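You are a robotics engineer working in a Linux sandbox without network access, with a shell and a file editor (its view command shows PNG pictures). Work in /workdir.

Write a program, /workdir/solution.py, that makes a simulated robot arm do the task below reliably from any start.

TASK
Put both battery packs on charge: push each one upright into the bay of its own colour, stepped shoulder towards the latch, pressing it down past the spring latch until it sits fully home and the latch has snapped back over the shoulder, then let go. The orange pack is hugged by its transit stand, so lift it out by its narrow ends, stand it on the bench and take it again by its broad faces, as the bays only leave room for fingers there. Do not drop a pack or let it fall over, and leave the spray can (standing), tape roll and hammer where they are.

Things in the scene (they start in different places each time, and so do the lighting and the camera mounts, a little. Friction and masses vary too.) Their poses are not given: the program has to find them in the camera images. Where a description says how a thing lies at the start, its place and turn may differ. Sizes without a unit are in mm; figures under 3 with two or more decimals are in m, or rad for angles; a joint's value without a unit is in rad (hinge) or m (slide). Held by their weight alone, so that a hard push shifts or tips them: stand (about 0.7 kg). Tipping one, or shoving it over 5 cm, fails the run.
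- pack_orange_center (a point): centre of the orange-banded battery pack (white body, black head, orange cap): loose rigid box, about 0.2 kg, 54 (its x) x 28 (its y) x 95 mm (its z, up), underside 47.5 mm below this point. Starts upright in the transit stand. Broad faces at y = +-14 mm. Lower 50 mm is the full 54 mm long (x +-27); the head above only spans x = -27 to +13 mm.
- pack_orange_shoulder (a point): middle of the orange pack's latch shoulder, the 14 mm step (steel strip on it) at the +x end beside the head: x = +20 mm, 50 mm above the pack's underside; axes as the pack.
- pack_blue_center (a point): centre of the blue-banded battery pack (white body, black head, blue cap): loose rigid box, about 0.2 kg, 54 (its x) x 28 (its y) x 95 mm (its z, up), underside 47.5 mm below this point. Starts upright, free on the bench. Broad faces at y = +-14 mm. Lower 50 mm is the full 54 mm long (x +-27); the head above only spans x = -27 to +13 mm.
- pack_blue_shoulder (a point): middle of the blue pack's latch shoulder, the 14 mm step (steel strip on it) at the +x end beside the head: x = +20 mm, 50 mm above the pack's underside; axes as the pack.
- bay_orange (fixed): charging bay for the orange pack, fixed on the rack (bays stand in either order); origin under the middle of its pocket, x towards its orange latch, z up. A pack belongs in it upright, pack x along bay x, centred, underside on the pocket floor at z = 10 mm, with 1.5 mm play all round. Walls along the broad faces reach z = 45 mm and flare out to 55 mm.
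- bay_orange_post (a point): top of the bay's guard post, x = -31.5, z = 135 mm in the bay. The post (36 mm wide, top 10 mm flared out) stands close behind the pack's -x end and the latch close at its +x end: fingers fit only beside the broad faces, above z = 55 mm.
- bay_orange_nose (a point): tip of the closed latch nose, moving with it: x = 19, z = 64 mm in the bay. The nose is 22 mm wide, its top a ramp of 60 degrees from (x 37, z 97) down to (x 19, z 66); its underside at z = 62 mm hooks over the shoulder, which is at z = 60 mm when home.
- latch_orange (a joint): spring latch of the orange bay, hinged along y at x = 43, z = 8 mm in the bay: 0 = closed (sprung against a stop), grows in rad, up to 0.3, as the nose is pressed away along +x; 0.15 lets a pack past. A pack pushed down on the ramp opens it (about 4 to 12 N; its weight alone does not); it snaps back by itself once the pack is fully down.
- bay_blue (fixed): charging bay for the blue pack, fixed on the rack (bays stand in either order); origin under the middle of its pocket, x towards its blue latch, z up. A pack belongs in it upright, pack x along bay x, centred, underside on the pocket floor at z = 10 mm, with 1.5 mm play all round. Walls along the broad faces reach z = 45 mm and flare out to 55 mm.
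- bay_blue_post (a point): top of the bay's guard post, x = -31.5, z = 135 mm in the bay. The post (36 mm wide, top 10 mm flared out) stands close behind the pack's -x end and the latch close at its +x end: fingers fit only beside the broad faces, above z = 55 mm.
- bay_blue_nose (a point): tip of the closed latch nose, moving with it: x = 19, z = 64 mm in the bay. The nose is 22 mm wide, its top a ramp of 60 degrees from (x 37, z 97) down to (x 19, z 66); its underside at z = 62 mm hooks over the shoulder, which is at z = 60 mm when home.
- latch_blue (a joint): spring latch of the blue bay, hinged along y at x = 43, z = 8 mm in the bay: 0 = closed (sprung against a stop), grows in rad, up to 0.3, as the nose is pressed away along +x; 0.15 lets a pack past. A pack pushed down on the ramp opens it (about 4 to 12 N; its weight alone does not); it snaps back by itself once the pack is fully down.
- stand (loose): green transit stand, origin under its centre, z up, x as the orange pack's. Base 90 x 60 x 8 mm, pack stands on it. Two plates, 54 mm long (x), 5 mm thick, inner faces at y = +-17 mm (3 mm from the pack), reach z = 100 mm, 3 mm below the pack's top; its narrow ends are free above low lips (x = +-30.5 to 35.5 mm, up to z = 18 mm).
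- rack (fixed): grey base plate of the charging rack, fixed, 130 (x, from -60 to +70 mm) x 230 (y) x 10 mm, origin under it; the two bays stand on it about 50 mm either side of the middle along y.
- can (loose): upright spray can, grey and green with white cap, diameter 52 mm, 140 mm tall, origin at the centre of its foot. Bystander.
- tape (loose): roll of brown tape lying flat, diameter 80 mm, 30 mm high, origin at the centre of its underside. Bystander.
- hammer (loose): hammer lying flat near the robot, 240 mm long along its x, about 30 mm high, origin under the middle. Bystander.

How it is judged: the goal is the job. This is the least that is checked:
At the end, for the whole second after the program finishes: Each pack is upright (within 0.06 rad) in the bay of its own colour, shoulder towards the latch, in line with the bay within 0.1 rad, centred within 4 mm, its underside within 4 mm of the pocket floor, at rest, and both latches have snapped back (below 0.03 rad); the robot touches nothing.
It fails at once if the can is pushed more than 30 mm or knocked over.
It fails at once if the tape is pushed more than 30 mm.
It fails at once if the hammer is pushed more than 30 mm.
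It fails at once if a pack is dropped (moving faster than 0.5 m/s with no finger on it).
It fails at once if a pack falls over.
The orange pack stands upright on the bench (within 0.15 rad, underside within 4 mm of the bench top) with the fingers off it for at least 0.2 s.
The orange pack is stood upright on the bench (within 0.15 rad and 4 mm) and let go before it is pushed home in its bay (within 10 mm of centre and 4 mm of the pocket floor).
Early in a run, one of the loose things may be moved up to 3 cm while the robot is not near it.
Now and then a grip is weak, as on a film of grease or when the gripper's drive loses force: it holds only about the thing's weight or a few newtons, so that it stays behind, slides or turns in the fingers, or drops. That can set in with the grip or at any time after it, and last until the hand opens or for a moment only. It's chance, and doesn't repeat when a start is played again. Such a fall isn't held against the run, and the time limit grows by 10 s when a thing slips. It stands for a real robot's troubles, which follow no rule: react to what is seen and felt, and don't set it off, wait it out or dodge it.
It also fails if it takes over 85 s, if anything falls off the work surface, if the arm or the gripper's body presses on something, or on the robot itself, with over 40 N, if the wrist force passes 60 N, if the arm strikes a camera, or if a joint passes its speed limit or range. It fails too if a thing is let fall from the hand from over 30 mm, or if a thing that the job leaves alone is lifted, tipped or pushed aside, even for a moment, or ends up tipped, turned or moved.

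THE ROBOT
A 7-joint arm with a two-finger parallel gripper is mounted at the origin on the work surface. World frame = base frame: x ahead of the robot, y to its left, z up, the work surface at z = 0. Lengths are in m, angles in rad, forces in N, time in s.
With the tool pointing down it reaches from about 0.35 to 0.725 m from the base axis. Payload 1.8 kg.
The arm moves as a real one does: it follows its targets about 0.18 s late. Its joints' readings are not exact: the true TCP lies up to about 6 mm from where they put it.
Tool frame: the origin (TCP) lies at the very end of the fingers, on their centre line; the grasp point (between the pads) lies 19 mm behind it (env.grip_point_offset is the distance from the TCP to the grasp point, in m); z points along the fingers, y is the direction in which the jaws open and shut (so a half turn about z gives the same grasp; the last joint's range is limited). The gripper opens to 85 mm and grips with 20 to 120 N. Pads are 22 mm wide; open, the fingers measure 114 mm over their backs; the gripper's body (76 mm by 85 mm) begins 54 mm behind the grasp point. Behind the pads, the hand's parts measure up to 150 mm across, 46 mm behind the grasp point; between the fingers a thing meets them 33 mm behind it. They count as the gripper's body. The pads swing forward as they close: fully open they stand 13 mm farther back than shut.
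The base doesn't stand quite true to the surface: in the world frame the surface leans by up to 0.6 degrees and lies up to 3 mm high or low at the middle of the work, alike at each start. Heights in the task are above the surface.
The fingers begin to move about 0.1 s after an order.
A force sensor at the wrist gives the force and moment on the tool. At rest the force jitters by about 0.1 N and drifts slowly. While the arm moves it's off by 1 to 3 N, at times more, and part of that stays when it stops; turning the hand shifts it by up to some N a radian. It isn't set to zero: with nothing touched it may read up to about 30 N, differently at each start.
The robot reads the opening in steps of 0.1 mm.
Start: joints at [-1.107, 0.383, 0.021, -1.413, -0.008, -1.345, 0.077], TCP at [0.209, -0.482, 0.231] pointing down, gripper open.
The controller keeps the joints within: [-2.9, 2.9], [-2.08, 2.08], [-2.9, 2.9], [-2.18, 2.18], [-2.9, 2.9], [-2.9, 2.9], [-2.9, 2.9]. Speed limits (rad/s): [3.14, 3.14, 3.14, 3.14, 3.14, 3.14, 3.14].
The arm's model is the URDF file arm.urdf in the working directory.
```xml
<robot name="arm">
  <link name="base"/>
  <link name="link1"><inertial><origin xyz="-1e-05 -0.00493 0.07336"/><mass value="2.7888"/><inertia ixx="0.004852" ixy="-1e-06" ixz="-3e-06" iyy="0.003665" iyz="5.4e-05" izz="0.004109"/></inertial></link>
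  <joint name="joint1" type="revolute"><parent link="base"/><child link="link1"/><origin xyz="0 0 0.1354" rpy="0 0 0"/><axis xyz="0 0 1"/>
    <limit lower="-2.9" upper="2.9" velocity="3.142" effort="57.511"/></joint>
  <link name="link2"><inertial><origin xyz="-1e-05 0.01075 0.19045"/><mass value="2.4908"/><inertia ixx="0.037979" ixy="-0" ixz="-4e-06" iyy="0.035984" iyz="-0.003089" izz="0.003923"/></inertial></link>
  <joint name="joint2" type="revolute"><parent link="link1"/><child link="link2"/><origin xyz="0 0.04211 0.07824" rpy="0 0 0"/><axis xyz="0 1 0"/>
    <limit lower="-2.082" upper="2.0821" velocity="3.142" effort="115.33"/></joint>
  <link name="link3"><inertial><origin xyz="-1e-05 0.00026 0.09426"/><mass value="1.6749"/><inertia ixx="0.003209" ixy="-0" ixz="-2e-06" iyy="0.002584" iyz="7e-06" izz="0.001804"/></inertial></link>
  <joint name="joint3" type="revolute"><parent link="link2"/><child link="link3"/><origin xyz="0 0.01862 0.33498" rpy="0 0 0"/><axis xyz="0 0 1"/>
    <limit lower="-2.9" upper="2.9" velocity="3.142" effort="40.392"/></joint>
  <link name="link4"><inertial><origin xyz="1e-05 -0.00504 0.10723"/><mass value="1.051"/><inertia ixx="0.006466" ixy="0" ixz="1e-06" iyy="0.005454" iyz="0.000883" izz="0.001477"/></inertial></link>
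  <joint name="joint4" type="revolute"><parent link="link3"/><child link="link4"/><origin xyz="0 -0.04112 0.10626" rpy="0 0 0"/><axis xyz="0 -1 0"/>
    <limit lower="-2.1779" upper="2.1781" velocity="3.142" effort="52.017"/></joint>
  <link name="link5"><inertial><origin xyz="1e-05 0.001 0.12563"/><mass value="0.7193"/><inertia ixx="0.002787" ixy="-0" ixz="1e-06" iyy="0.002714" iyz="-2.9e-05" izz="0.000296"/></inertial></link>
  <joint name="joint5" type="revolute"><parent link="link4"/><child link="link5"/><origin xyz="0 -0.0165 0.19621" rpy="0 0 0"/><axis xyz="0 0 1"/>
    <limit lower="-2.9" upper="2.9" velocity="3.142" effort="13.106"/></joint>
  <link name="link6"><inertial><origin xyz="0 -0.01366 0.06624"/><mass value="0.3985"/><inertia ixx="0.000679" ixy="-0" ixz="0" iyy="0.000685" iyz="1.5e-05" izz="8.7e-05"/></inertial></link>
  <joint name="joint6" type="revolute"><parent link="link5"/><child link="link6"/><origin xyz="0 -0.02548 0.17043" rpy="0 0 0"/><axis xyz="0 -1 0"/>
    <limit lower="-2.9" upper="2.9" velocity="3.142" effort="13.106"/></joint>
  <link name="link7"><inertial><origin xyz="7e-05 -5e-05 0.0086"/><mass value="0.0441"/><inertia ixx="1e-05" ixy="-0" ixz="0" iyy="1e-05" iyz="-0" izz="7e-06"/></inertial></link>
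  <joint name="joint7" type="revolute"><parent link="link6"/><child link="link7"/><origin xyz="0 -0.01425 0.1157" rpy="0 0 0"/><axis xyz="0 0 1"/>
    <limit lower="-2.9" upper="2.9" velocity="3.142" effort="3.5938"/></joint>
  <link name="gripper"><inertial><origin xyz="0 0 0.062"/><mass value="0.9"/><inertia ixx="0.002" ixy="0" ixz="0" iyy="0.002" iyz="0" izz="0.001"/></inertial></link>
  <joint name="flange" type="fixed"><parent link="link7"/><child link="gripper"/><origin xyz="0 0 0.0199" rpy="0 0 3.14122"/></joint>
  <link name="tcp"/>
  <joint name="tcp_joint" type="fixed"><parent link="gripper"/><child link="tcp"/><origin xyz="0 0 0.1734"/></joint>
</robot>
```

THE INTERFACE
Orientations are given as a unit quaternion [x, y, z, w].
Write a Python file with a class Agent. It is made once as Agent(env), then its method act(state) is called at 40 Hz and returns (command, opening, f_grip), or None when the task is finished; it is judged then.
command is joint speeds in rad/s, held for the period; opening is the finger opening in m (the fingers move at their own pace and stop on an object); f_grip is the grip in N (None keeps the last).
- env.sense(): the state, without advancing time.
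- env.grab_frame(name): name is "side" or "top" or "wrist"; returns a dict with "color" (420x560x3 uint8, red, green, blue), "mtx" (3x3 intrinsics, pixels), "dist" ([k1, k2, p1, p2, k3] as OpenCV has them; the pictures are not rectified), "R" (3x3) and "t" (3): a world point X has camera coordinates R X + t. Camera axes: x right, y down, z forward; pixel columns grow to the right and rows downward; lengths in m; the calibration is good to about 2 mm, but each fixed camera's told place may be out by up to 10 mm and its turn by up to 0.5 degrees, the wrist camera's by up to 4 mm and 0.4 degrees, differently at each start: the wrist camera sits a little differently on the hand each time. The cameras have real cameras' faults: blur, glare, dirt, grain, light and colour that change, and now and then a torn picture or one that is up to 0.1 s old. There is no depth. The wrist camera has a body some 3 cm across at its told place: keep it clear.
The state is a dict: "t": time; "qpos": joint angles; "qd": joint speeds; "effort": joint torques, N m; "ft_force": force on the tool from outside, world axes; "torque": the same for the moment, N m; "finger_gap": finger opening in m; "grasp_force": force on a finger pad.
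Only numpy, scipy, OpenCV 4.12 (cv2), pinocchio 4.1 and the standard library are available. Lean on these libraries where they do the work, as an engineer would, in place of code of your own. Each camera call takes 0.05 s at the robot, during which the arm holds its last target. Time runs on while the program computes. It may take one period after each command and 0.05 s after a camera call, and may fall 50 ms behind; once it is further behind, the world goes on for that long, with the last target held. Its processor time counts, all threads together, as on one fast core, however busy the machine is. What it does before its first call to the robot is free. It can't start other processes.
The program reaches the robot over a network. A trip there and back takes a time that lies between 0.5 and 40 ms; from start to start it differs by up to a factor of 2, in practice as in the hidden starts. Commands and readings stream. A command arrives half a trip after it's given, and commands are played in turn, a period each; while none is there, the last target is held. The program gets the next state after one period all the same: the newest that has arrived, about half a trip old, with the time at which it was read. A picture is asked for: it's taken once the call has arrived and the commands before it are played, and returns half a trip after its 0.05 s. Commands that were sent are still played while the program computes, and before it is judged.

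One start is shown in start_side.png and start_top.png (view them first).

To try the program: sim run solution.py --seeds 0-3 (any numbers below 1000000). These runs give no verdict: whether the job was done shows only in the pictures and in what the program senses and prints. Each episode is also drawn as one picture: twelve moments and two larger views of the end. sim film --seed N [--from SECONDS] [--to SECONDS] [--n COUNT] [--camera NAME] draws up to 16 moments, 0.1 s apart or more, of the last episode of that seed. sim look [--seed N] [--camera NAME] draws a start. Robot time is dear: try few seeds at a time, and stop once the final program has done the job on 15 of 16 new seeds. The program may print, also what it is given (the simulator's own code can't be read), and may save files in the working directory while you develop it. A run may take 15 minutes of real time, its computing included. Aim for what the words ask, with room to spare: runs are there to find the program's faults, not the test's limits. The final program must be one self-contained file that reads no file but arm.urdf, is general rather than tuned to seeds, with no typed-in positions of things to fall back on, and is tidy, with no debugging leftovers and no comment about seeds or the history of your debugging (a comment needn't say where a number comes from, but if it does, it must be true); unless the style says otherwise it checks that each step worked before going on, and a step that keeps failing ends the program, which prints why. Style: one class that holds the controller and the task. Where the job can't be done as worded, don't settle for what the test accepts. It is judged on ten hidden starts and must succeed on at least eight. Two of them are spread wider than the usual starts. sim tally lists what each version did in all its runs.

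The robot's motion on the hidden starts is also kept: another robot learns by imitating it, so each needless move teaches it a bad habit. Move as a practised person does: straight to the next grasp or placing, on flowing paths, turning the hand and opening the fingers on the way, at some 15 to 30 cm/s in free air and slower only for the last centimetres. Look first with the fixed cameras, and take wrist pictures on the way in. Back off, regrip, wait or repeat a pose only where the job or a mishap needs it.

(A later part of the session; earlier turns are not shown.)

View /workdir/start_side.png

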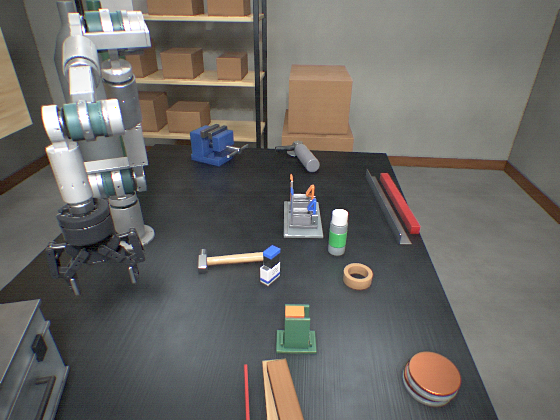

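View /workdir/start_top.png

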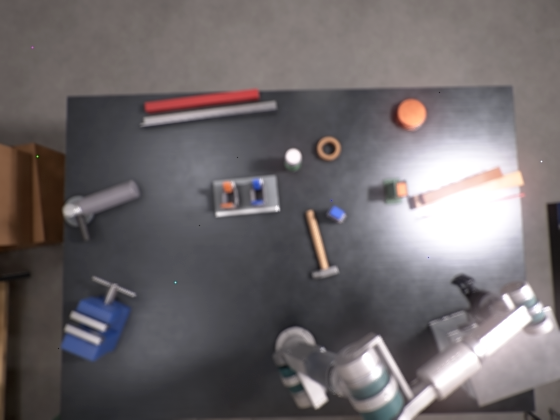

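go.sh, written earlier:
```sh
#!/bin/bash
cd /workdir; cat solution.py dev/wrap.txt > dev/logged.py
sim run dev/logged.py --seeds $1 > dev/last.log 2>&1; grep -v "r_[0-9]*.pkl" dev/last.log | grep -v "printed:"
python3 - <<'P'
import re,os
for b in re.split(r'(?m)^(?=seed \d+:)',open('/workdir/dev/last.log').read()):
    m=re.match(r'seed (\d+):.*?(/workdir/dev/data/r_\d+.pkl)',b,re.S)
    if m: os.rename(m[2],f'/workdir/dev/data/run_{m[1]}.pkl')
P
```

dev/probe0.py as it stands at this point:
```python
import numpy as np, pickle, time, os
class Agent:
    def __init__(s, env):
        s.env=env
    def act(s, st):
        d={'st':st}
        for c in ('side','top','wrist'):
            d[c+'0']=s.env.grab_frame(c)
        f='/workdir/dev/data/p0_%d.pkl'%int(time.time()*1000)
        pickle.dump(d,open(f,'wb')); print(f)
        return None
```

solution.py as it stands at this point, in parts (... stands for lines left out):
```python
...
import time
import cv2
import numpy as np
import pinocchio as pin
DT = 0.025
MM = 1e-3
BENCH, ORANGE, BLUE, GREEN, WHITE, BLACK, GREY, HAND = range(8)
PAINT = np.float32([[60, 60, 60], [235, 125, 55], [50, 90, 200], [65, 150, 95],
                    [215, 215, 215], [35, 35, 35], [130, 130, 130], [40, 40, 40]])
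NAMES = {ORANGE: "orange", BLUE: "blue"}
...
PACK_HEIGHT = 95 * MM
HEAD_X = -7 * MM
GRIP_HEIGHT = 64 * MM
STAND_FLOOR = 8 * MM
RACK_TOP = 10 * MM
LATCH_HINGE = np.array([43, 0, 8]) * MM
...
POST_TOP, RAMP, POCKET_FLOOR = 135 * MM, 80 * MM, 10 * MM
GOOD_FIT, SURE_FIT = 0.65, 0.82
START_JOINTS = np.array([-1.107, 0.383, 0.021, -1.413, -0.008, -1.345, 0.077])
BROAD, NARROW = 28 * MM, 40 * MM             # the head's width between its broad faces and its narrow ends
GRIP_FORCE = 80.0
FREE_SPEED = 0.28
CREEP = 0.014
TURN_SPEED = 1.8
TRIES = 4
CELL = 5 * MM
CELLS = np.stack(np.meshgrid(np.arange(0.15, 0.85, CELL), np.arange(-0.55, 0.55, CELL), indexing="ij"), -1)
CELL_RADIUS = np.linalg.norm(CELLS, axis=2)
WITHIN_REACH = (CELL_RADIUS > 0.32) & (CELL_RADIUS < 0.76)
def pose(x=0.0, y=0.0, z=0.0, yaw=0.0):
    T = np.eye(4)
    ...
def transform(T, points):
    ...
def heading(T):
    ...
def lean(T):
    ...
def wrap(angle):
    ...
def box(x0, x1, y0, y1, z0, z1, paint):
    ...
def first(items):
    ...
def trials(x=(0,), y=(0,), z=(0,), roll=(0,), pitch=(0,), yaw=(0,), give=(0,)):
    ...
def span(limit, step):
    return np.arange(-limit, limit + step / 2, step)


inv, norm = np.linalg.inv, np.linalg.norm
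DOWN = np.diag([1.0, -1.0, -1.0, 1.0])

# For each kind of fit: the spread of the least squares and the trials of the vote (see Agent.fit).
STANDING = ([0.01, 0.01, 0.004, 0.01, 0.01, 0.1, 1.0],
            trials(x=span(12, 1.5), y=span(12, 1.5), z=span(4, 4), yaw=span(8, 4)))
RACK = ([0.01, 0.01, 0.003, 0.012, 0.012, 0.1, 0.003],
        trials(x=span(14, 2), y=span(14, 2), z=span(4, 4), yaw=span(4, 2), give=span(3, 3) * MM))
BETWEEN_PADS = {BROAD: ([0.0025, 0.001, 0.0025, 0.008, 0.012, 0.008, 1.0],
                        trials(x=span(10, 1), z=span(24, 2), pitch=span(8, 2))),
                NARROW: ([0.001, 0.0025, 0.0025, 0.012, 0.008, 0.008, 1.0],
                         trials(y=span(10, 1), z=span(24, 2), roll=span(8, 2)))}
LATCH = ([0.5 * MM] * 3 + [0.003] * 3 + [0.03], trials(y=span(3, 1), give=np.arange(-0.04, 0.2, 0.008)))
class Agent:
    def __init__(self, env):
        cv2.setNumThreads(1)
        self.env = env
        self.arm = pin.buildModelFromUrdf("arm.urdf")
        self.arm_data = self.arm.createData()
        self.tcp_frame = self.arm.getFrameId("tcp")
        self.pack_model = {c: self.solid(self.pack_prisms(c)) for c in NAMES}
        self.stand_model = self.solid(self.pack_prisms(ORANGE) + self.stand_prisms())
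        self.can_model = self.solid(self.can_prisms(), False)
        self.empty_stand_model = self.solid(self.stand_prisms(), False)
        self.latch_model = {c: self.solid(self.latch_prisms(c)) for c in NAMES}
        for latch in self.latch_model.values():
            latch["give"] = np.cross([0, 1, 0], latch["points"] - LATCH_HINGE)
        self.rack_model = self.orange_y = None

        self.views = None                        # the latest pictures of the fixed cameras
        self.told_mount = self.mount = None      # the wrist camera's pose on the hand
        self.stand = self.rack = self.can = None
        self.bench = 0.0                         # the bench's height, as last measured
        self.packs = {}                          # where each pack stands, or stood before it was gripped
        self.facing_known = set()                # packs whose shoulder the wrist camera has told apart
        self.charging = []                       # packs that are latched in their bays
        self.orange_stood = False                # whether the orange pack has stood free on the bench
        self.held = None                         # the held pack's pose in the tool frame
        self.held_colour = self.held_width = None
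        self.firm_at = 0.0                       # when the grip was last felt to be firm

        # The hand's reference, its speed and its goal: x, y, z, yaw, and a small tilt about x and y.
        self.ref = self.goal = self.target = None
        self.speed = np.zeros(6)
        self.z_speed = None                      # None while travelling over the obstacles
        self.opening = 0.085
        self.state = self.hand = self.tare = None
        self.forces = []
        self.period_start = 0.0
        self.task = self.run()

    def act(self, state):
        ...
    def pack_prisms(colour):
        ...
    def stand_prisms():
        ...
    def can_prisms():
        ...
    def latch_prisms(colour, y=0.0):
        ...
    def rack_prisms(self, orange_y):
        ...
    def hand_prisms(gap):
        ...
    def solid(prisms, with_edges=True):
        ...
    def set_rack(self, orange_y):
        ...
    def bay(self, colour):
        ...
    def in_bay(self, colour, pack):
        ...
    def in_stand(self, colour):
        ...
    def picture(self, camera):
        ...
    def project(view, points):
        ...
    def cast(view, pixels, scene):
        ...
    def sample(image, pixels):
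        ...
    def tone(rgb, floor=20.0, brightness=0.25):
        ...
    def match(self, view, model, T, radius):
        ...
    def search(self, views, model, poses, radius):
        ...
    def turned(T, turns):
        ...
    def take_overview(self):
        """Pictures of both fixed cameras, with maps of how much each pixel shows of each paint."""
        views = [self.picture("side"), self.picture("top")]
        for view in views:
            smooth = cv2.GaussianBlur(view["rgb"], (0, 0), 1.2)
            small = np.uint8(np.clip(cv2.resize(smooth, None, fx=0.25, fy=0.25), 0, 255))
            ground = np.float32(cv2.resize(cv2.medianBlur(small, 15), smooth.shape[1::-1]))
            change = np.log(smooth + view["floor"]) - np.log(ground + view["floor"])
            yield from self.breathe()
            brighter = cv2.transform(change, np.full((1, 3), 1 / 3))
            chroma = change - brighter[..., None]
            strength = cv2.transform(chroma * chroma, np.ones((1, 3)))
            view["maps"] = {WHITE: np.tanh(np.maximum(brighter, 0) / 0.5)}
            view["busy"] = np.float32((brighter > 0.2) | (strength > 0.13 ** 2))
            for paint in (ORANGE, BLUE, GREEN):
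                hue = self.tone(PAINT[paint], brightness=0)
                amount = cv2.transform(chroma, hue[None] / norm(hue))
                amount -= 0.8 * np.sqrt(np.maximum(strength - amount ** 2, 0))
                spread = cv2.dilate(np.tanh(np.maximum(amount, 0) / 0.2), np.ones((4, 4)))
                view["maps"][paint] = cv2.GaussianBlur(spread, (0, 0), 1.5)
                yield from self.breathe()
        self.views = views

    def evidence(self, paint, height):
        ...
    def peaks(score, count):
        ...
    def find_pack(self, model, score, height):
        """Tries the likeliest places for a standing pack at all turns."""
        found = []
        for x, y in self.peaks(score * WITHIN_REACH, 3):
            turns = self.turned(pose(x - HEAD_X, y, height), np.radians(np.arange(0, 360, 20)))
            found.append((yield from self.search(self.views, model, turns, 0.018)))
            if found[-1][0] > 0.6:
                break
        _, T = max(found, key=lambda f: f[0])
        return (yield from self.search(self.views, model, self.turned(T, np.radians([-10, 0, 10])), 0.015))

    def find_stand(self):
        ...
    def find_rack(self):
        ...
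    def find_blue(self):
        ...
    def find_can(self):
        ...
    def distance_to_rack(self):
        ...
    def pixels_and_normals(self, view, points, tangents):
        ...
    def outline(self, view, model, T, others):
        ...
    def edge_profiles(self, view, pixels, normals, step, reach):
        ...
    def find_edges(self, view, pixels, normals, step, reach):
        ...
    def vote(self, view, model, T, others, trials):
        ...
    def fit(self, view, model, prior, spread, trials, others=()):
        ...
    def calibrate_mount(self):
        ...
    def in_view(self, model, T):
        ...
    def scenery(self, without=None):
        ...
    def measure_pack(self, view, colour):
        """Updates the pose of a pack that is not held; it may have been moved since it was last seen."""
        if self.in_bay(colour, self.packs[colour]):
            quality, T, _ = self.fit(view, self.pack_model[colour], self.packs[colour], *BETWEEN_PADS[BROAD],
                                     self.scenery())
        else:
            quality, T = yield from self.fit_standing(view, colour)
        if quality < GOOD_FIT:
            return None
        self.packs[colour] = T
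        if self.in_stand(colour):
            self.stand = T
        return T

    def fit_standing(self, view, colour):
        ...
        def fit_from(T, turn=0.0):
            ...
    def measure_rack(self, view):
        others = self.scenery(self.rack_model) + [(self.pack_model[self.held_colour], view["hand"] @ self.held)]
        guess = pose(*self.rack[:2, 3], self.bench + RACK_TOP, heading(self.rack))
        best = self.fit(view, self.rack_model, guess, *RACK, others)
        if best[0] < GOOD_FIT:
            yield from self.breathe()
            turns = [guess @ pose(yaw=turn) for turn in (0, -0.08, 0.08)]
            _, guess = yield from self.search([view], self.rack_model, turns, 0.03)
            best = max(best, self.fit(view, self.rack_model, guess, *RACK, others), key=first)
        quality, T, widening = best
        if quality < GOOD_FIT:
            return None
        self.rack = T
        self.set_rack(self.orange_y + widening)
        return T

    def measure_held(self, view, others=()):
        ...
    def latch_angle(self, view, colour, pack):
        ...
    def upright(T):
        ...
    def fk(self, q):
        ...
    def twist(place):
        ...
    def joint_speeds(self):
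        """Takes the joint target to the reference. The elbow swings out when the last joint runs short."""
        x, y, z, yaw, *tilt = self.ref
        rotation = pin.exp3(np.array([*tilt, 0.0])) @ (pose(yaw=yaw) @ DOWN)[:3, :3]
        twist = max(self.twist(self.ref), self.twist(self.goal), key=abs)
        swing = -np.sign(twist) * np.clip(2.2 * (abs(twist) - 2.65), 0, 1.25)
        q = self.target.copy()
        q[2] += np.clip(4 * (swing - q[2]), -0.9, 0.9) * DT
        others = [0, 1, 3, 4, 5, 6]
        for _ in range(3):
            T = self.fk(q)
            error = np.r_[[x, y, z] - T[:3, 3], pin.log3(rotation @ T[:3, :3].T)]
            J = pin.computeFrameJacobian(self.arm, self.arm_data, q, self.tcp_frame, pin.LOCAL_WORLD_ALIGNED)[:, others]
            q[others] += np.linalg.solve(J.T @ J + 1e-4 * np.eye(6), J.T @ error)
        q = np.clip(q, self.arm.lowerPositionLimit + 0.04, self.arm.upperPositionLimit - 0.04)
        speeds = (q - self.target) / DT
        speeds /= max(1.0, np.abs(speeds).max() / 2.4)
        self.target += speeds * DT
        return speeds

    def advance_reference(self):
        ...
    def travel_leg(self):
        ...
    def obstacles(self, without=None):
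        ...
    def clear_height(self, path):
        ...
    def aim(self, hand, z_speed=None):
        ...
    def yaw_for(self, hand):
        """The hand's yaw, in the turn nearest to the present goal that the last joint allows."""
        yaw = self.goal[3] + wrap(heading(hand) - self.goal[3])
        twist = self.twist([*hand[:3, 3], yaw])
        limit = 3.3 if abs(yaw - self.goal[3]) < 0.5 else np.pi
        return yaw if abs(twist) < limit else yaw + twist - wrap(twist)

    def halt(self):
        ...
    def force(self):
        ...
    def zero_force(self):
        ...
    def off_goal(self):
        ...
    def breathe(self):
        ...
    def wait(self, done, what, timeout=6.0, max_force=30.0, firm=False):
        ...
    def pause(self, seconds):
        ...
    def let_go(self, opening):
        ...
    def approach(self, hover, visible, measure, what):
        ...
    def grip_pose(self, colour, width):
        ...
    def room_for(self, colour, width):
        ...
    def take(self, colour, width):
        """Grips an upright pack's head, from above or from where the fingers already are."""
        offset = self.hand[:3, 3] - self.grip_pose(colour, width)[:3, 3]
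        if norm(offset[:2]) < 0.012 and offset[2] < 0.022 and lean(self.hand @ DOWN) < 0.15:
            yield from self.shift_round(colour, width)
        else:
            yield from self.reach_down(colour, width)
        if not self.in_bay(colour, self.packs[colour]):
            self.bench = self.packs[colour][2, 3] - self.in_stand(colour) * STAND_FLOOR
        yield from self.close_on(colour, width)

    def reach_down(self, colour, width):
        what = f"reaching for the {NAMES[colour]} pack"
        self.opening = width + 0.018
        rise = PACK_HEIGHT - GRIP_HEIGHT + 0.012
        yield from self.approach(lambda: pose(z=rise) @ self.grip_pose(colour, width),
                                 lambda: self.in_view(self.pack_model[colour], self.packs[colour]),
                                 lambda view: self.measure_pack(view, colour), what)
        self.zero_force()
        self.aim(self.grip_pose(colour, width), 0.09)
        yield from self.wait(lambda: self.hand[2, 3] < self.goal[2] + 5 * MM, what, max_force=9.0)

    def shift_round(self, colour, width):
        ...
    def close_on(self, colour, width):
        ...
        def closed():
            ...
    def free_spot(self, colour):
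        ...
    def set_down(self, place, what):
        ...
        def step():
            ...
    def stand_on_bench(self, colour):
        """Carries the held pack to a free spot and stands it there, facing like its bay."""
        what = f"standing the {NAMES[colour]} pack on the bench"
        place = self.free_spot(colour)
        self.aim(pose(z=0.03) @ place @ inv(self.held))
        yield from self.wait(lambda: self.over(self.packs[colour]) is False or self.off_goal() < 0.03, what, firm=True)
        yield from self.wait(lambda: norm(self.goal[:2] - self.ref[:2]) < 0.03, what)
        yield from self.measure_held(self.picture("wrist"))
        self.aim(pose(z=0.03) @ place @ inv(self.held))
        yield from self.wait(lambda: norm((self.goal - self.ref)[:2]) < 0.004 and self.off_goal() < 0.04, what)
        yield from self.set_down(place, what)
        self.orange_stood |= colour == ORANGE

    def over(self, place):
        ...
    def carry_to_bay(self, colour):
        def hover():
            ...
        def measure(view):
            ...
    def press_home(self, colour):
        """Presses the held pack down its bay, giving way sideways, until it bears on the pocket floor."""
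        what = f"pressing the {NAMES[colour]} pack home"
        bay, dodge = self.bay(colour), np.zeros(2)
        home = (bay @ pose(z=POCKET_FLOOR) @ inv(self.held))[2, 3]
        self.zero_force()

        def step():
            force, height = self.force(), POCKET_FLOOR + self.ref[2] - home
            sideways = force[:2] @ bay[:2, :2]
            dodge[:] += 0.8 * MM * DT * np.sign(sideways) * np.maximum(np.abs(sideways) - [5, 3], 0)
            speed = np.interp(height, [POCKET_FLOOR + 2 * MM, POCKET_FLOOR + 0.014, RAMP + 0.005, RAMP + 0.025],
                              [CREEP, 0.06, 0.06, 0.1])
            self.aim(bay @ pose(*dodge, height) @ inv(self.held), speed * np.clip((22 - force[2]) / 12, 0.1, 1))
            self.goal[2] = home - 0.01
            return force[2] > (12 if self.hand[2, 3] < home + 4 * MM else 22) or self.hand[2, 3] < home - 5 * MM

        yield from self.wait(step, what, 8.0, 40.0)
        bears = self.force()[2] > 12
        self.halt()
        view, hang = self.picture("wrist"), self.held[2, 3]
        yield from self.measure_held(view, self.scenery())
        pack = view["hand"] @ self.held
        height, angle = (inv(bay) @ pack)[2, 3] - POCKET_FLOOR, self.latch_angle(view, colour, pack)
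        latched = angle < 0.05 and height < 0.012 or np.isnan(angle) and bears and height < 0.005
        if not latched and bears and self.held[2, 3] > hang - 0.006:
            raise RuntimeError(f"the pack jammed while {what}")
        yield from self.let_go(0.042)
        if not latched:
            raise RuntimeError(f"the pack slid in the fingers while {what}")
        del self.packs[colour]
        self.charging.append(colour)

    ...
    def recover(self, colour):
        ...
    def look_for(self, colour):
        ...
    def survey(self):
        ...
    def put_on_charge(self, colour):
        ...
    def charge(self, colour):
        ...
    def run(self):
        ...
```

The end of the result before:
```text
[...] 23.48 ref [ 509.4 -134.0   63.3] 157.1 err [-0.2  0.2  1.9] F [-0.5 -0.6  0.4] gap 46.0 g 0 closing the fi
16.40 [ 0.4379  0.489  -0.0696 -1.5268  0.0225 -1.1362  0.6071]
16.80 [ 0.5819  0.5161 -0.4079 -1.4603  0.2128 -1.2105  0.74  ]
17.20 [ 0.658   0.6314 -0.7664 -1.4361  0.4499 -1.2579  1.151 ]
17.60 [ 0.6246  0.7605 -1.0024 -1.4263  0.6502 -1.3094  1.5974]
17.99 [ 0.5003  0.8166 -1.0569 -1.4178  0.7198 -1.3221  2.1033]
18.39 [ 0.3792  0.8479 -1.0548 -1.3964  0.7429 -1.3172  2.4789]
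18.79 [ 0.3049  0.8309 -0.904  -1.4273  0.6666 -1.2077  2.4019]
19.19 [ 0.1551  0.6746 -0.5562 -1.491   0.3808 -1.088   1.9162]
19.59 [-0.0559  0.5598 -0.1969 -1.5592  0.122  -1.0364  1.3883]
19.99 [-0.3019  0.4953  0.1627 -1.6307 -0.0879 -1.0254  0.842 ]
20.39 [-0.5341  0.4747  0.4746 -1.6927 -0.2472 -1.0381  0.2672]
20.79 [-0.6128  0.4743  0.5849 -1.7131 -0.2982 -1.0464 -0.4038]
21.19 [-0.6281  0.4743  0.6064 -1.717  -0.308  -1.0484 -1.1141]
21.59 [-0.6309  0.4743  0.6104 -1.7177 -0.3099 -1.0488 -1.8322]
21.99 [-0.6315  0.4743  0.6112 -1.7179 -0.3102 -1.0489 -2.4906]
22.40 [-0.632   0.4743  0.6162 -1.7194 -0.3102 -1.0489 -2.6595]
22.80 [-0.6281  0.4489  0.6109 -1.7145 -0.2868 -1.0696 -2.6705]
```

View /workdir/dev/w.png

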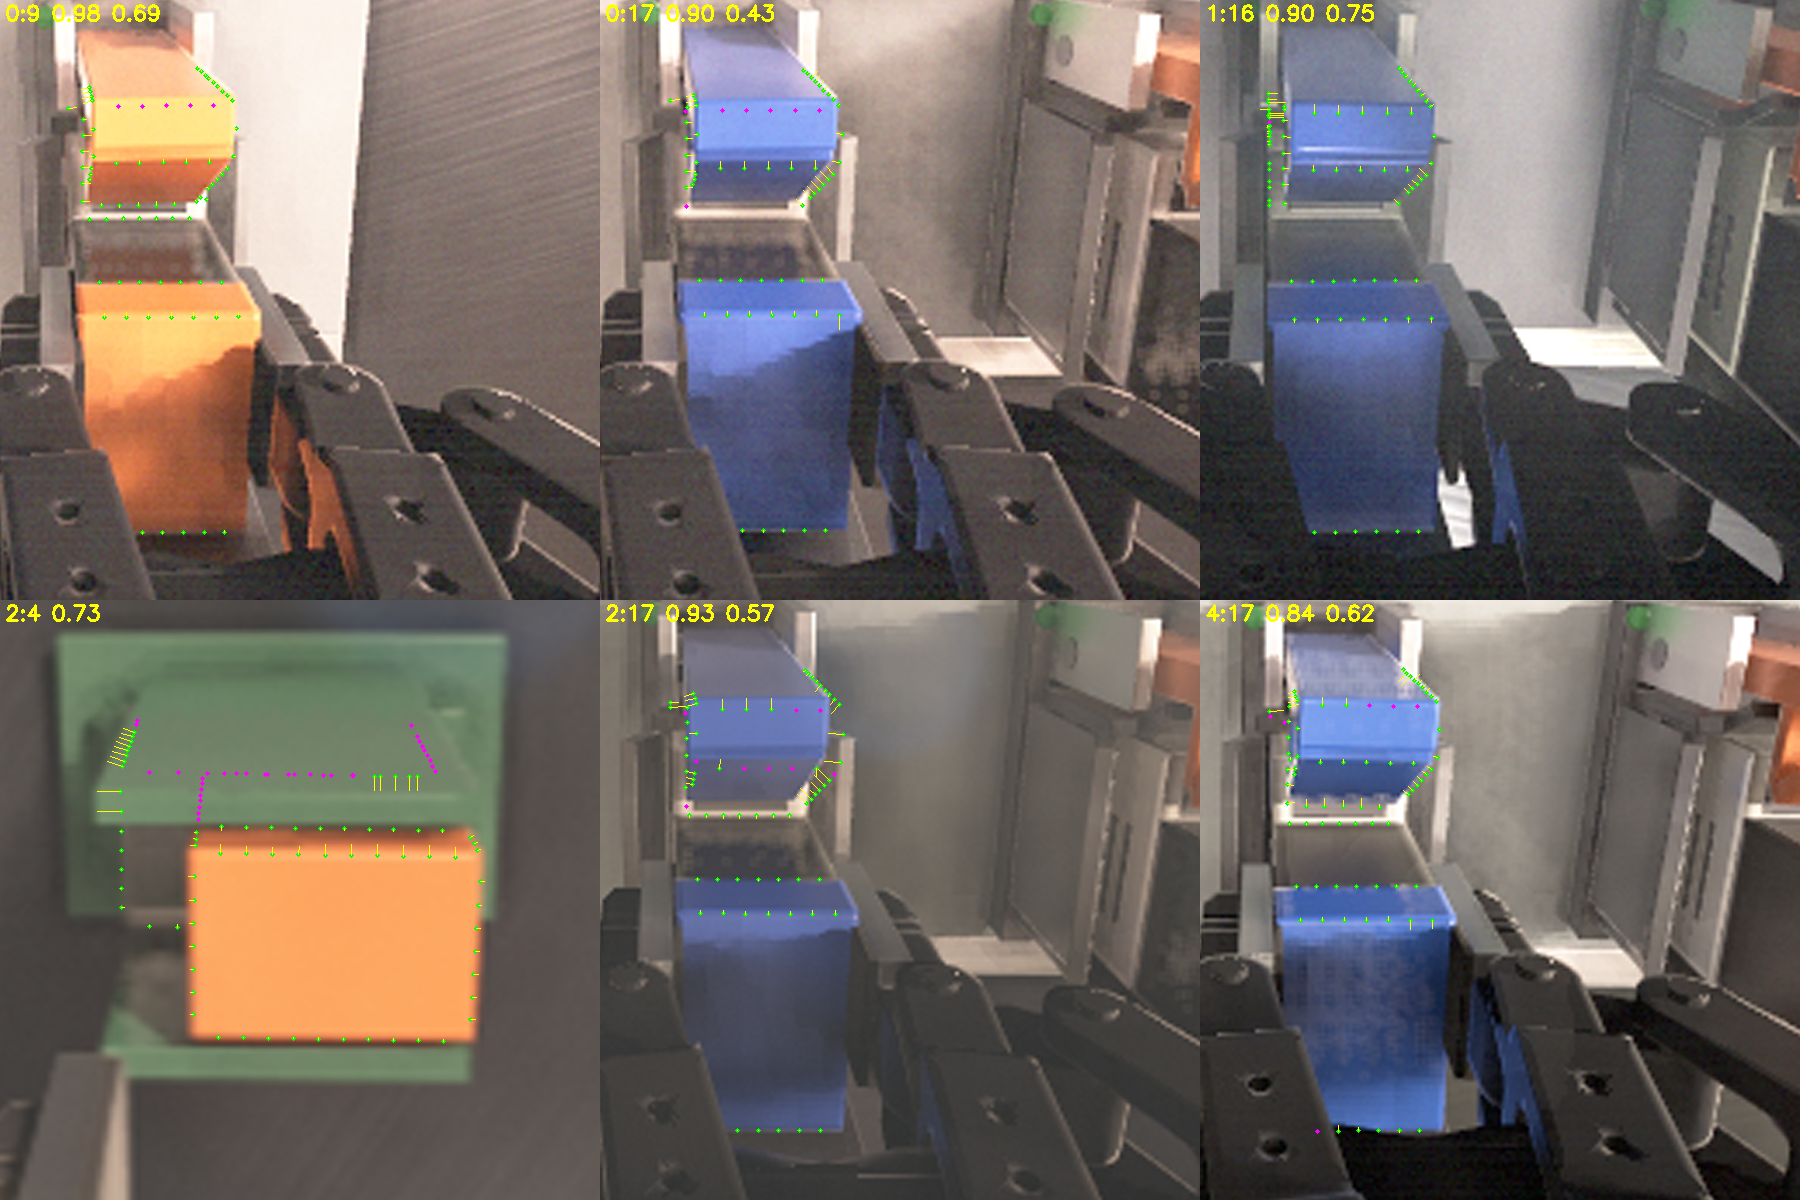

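```bash
cd /workdir; python3 - <<'E'
s=open('solution.py').read()
def rep(a,b,n=1):
    global s
    assert s.count(a)>=1,a
    s=s.replace(a,b)
rep('''        if quality < GOOD_FIT:
            return None
        self.packs[colour] = T
        if self.in_stand(colour):
            self.stand = T
''','''        if quality < GOOD_FIT:
            return None
        if self.in_stand(colour):
            self.stand = T
        self.packs[colour] = T
''')
rep("np.clip(2.2 * (abs(twist) - 2.65), 0, 1.25)","np.clip(2.0 * (abs(twist) - 2.65), 0, 1.45)")
rep("limit = 3.3 if abs(yaw - self.goal[3]) < 0.5 else np.pi","limit = 3.5 if abs(yaw - self.goal[3]) < 0.5 else np.pi")
rep("self.turned(T, np.radians([-10, 0, 10])), 0.015","self.turned(T, np.radians(span(15, 5))), 0.015")
rep("if found[-1][0] > 0.6:","if found[-1][0] > 0.55:")
rep('''            view["busy"] = np.float32((brighter > 0.2) | (strength > 0.13 ** 2))
''','''            tinted = strength > max(0.13 ** 2, 12 * np.median(strength[::4, ::4]))
            view["busy"] = cv2.morphologyEx(np.float32((brighter > 0.2) | tinted), cv2.MORPH_OPEN, np.ones((3, 3)))
''')
rep('''        if not self.in_bay(colour, self.packs[colour]):
            self.bench = self.packs[colour][2, 3] - self.in_stand(colour) * STAND_FLOOR
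''','''        if self.in_stand(colour):
            self.bench = self.stand[2, 3] - STAND_FLOOR
''')
rep('''        self.orange_stood |= colour == ORANGE
''','''        self.bench = np.clip(self.packs[colour][2, 3], self.bench - 3 * MM, self.bench + 3 * MM)
''')
rep("        self.orange_stood = False                # whether the orange pack has stood free on the bench\n","")
rep("latched = angle < 0.05 and height < 0.012 or np.isnan(angle) and bears and height < 0.005","latched = angle < 0.05 and height < 0.012 or bears and height < 0.005 and not angle > 0.1")
rep("STANDING = ([0.01, 0.01, 0.004,","STANDING = ([0.01, 0.01, 0.003,")
rep("rise = PACK_HEIGHT - GRIP_HEIGHT + 0.012","rise = PACK_HEIGHT - GRIP_HEIGHT + 0.015")
open('solution.py','w').write(s)
w=open('dev/wrap.txt').read()
w=w.replace("            pickle.dump(","""            ev=[l for l in s.L if l['held'] and l['grasp_force']<60]
            if ev: print('weak:',' '.join('%.2f:%d'%(l['t'],l['grasp_force']) for l in ev[::max(1,len(ev)//10)]),ev[0]['what'],'z %.0f'%(ev[0]['hand'][2,3]*1e3))
            print('charging',s.charging,'pictures',len(s.F))
            pickle.dump(""")
open('dev/wrap.txt','w').write(w)
E
dev/go.sh 6-13 | grep -v drawn
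```

```text
seed 6: ran (25.71 s, 0.09 s of it while the program computed)
  peaks (forces smoothed over 0.04 s; joint_speed as a share of its limit): {'wrist_N': 17.54, 'joint_speed': 0.59}
    charging [1, 2] pictures 17
seed 7: ran (25.8 s, 0.06 s of it while the program computed)
  peaks (forces smoothed over 0.04 s; joint_speed as a share of its limit): {'wrist_N': 16.36, 'joint_speed': 0.59}
    charging [1, 2] pictures 18
seed 8: ran (25.67 s, 0.07 s of it while the program computed)
  peaks (forces smoothed over 0.04 s; joint_speed as a share of its limit): {'wrist_N': 15.74, 'joint_speed': 0.59}
    charging [1, 2] pictures 17
seed 9: ran (26.54 s, 0.11 s of it while the program computed)
  peaks (forces smoothed over 0.04 s; joint_speed as a share of its limit): {'wrist_N': 16.28, 'joint_speed': 0.66}
    charging [1, 2] pictures 19
seed 10: ran (26.57 s, 0.08 s of it while the program computed)
  peaks (forces smoothed over 0.04 s; joint_speed as a share of its limit): {'wrist_N': 18.98, 'joint_speed': 0.59}
    charging [1, 2] pictures 17
seed 11: ran (26.3 s, 0.07 s of it while the program computed)
  peaks (forces smoothed over 0.04 s; joint_speed as a share of its limit): {'wrist_N': 17.76, 'joint_speed': 0.7}
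    weak: 23.01:59 23.06:59 23.11:59 23.16:59 23.21:59 23.26:59 23.31:59 23.36:59 23.41:59 23.46:59 23.51:59 23.56:59 23.61:59 23.66:58 pressing the blue pack home z 118
    charging [1, 2] pictures 17
seed 12: ran (25.63 s, 0.07 s of it while the program computed)
  peaks (forces smoothed over 0.04 s; joint_speed as a share of its limit): {'wrist_N': 18.11, 'joint_speed': 0.59}
    charging [1, 2] pictures 17
seed 13: ran (25.43 s, 0.05 s of it while the program computed)
  peaks (forces smoothed over 0.04 s; joint_speed as a share of its limit): {'wrist_N': 17.39, 'joint_speed': 0.59}
    weak: 10.32:59 10.35:23 10.38:15 10.40:13 10.43:12 carrying the orange pack to its bay z 235
    charging [1, 2] pictures 17
8 run
```

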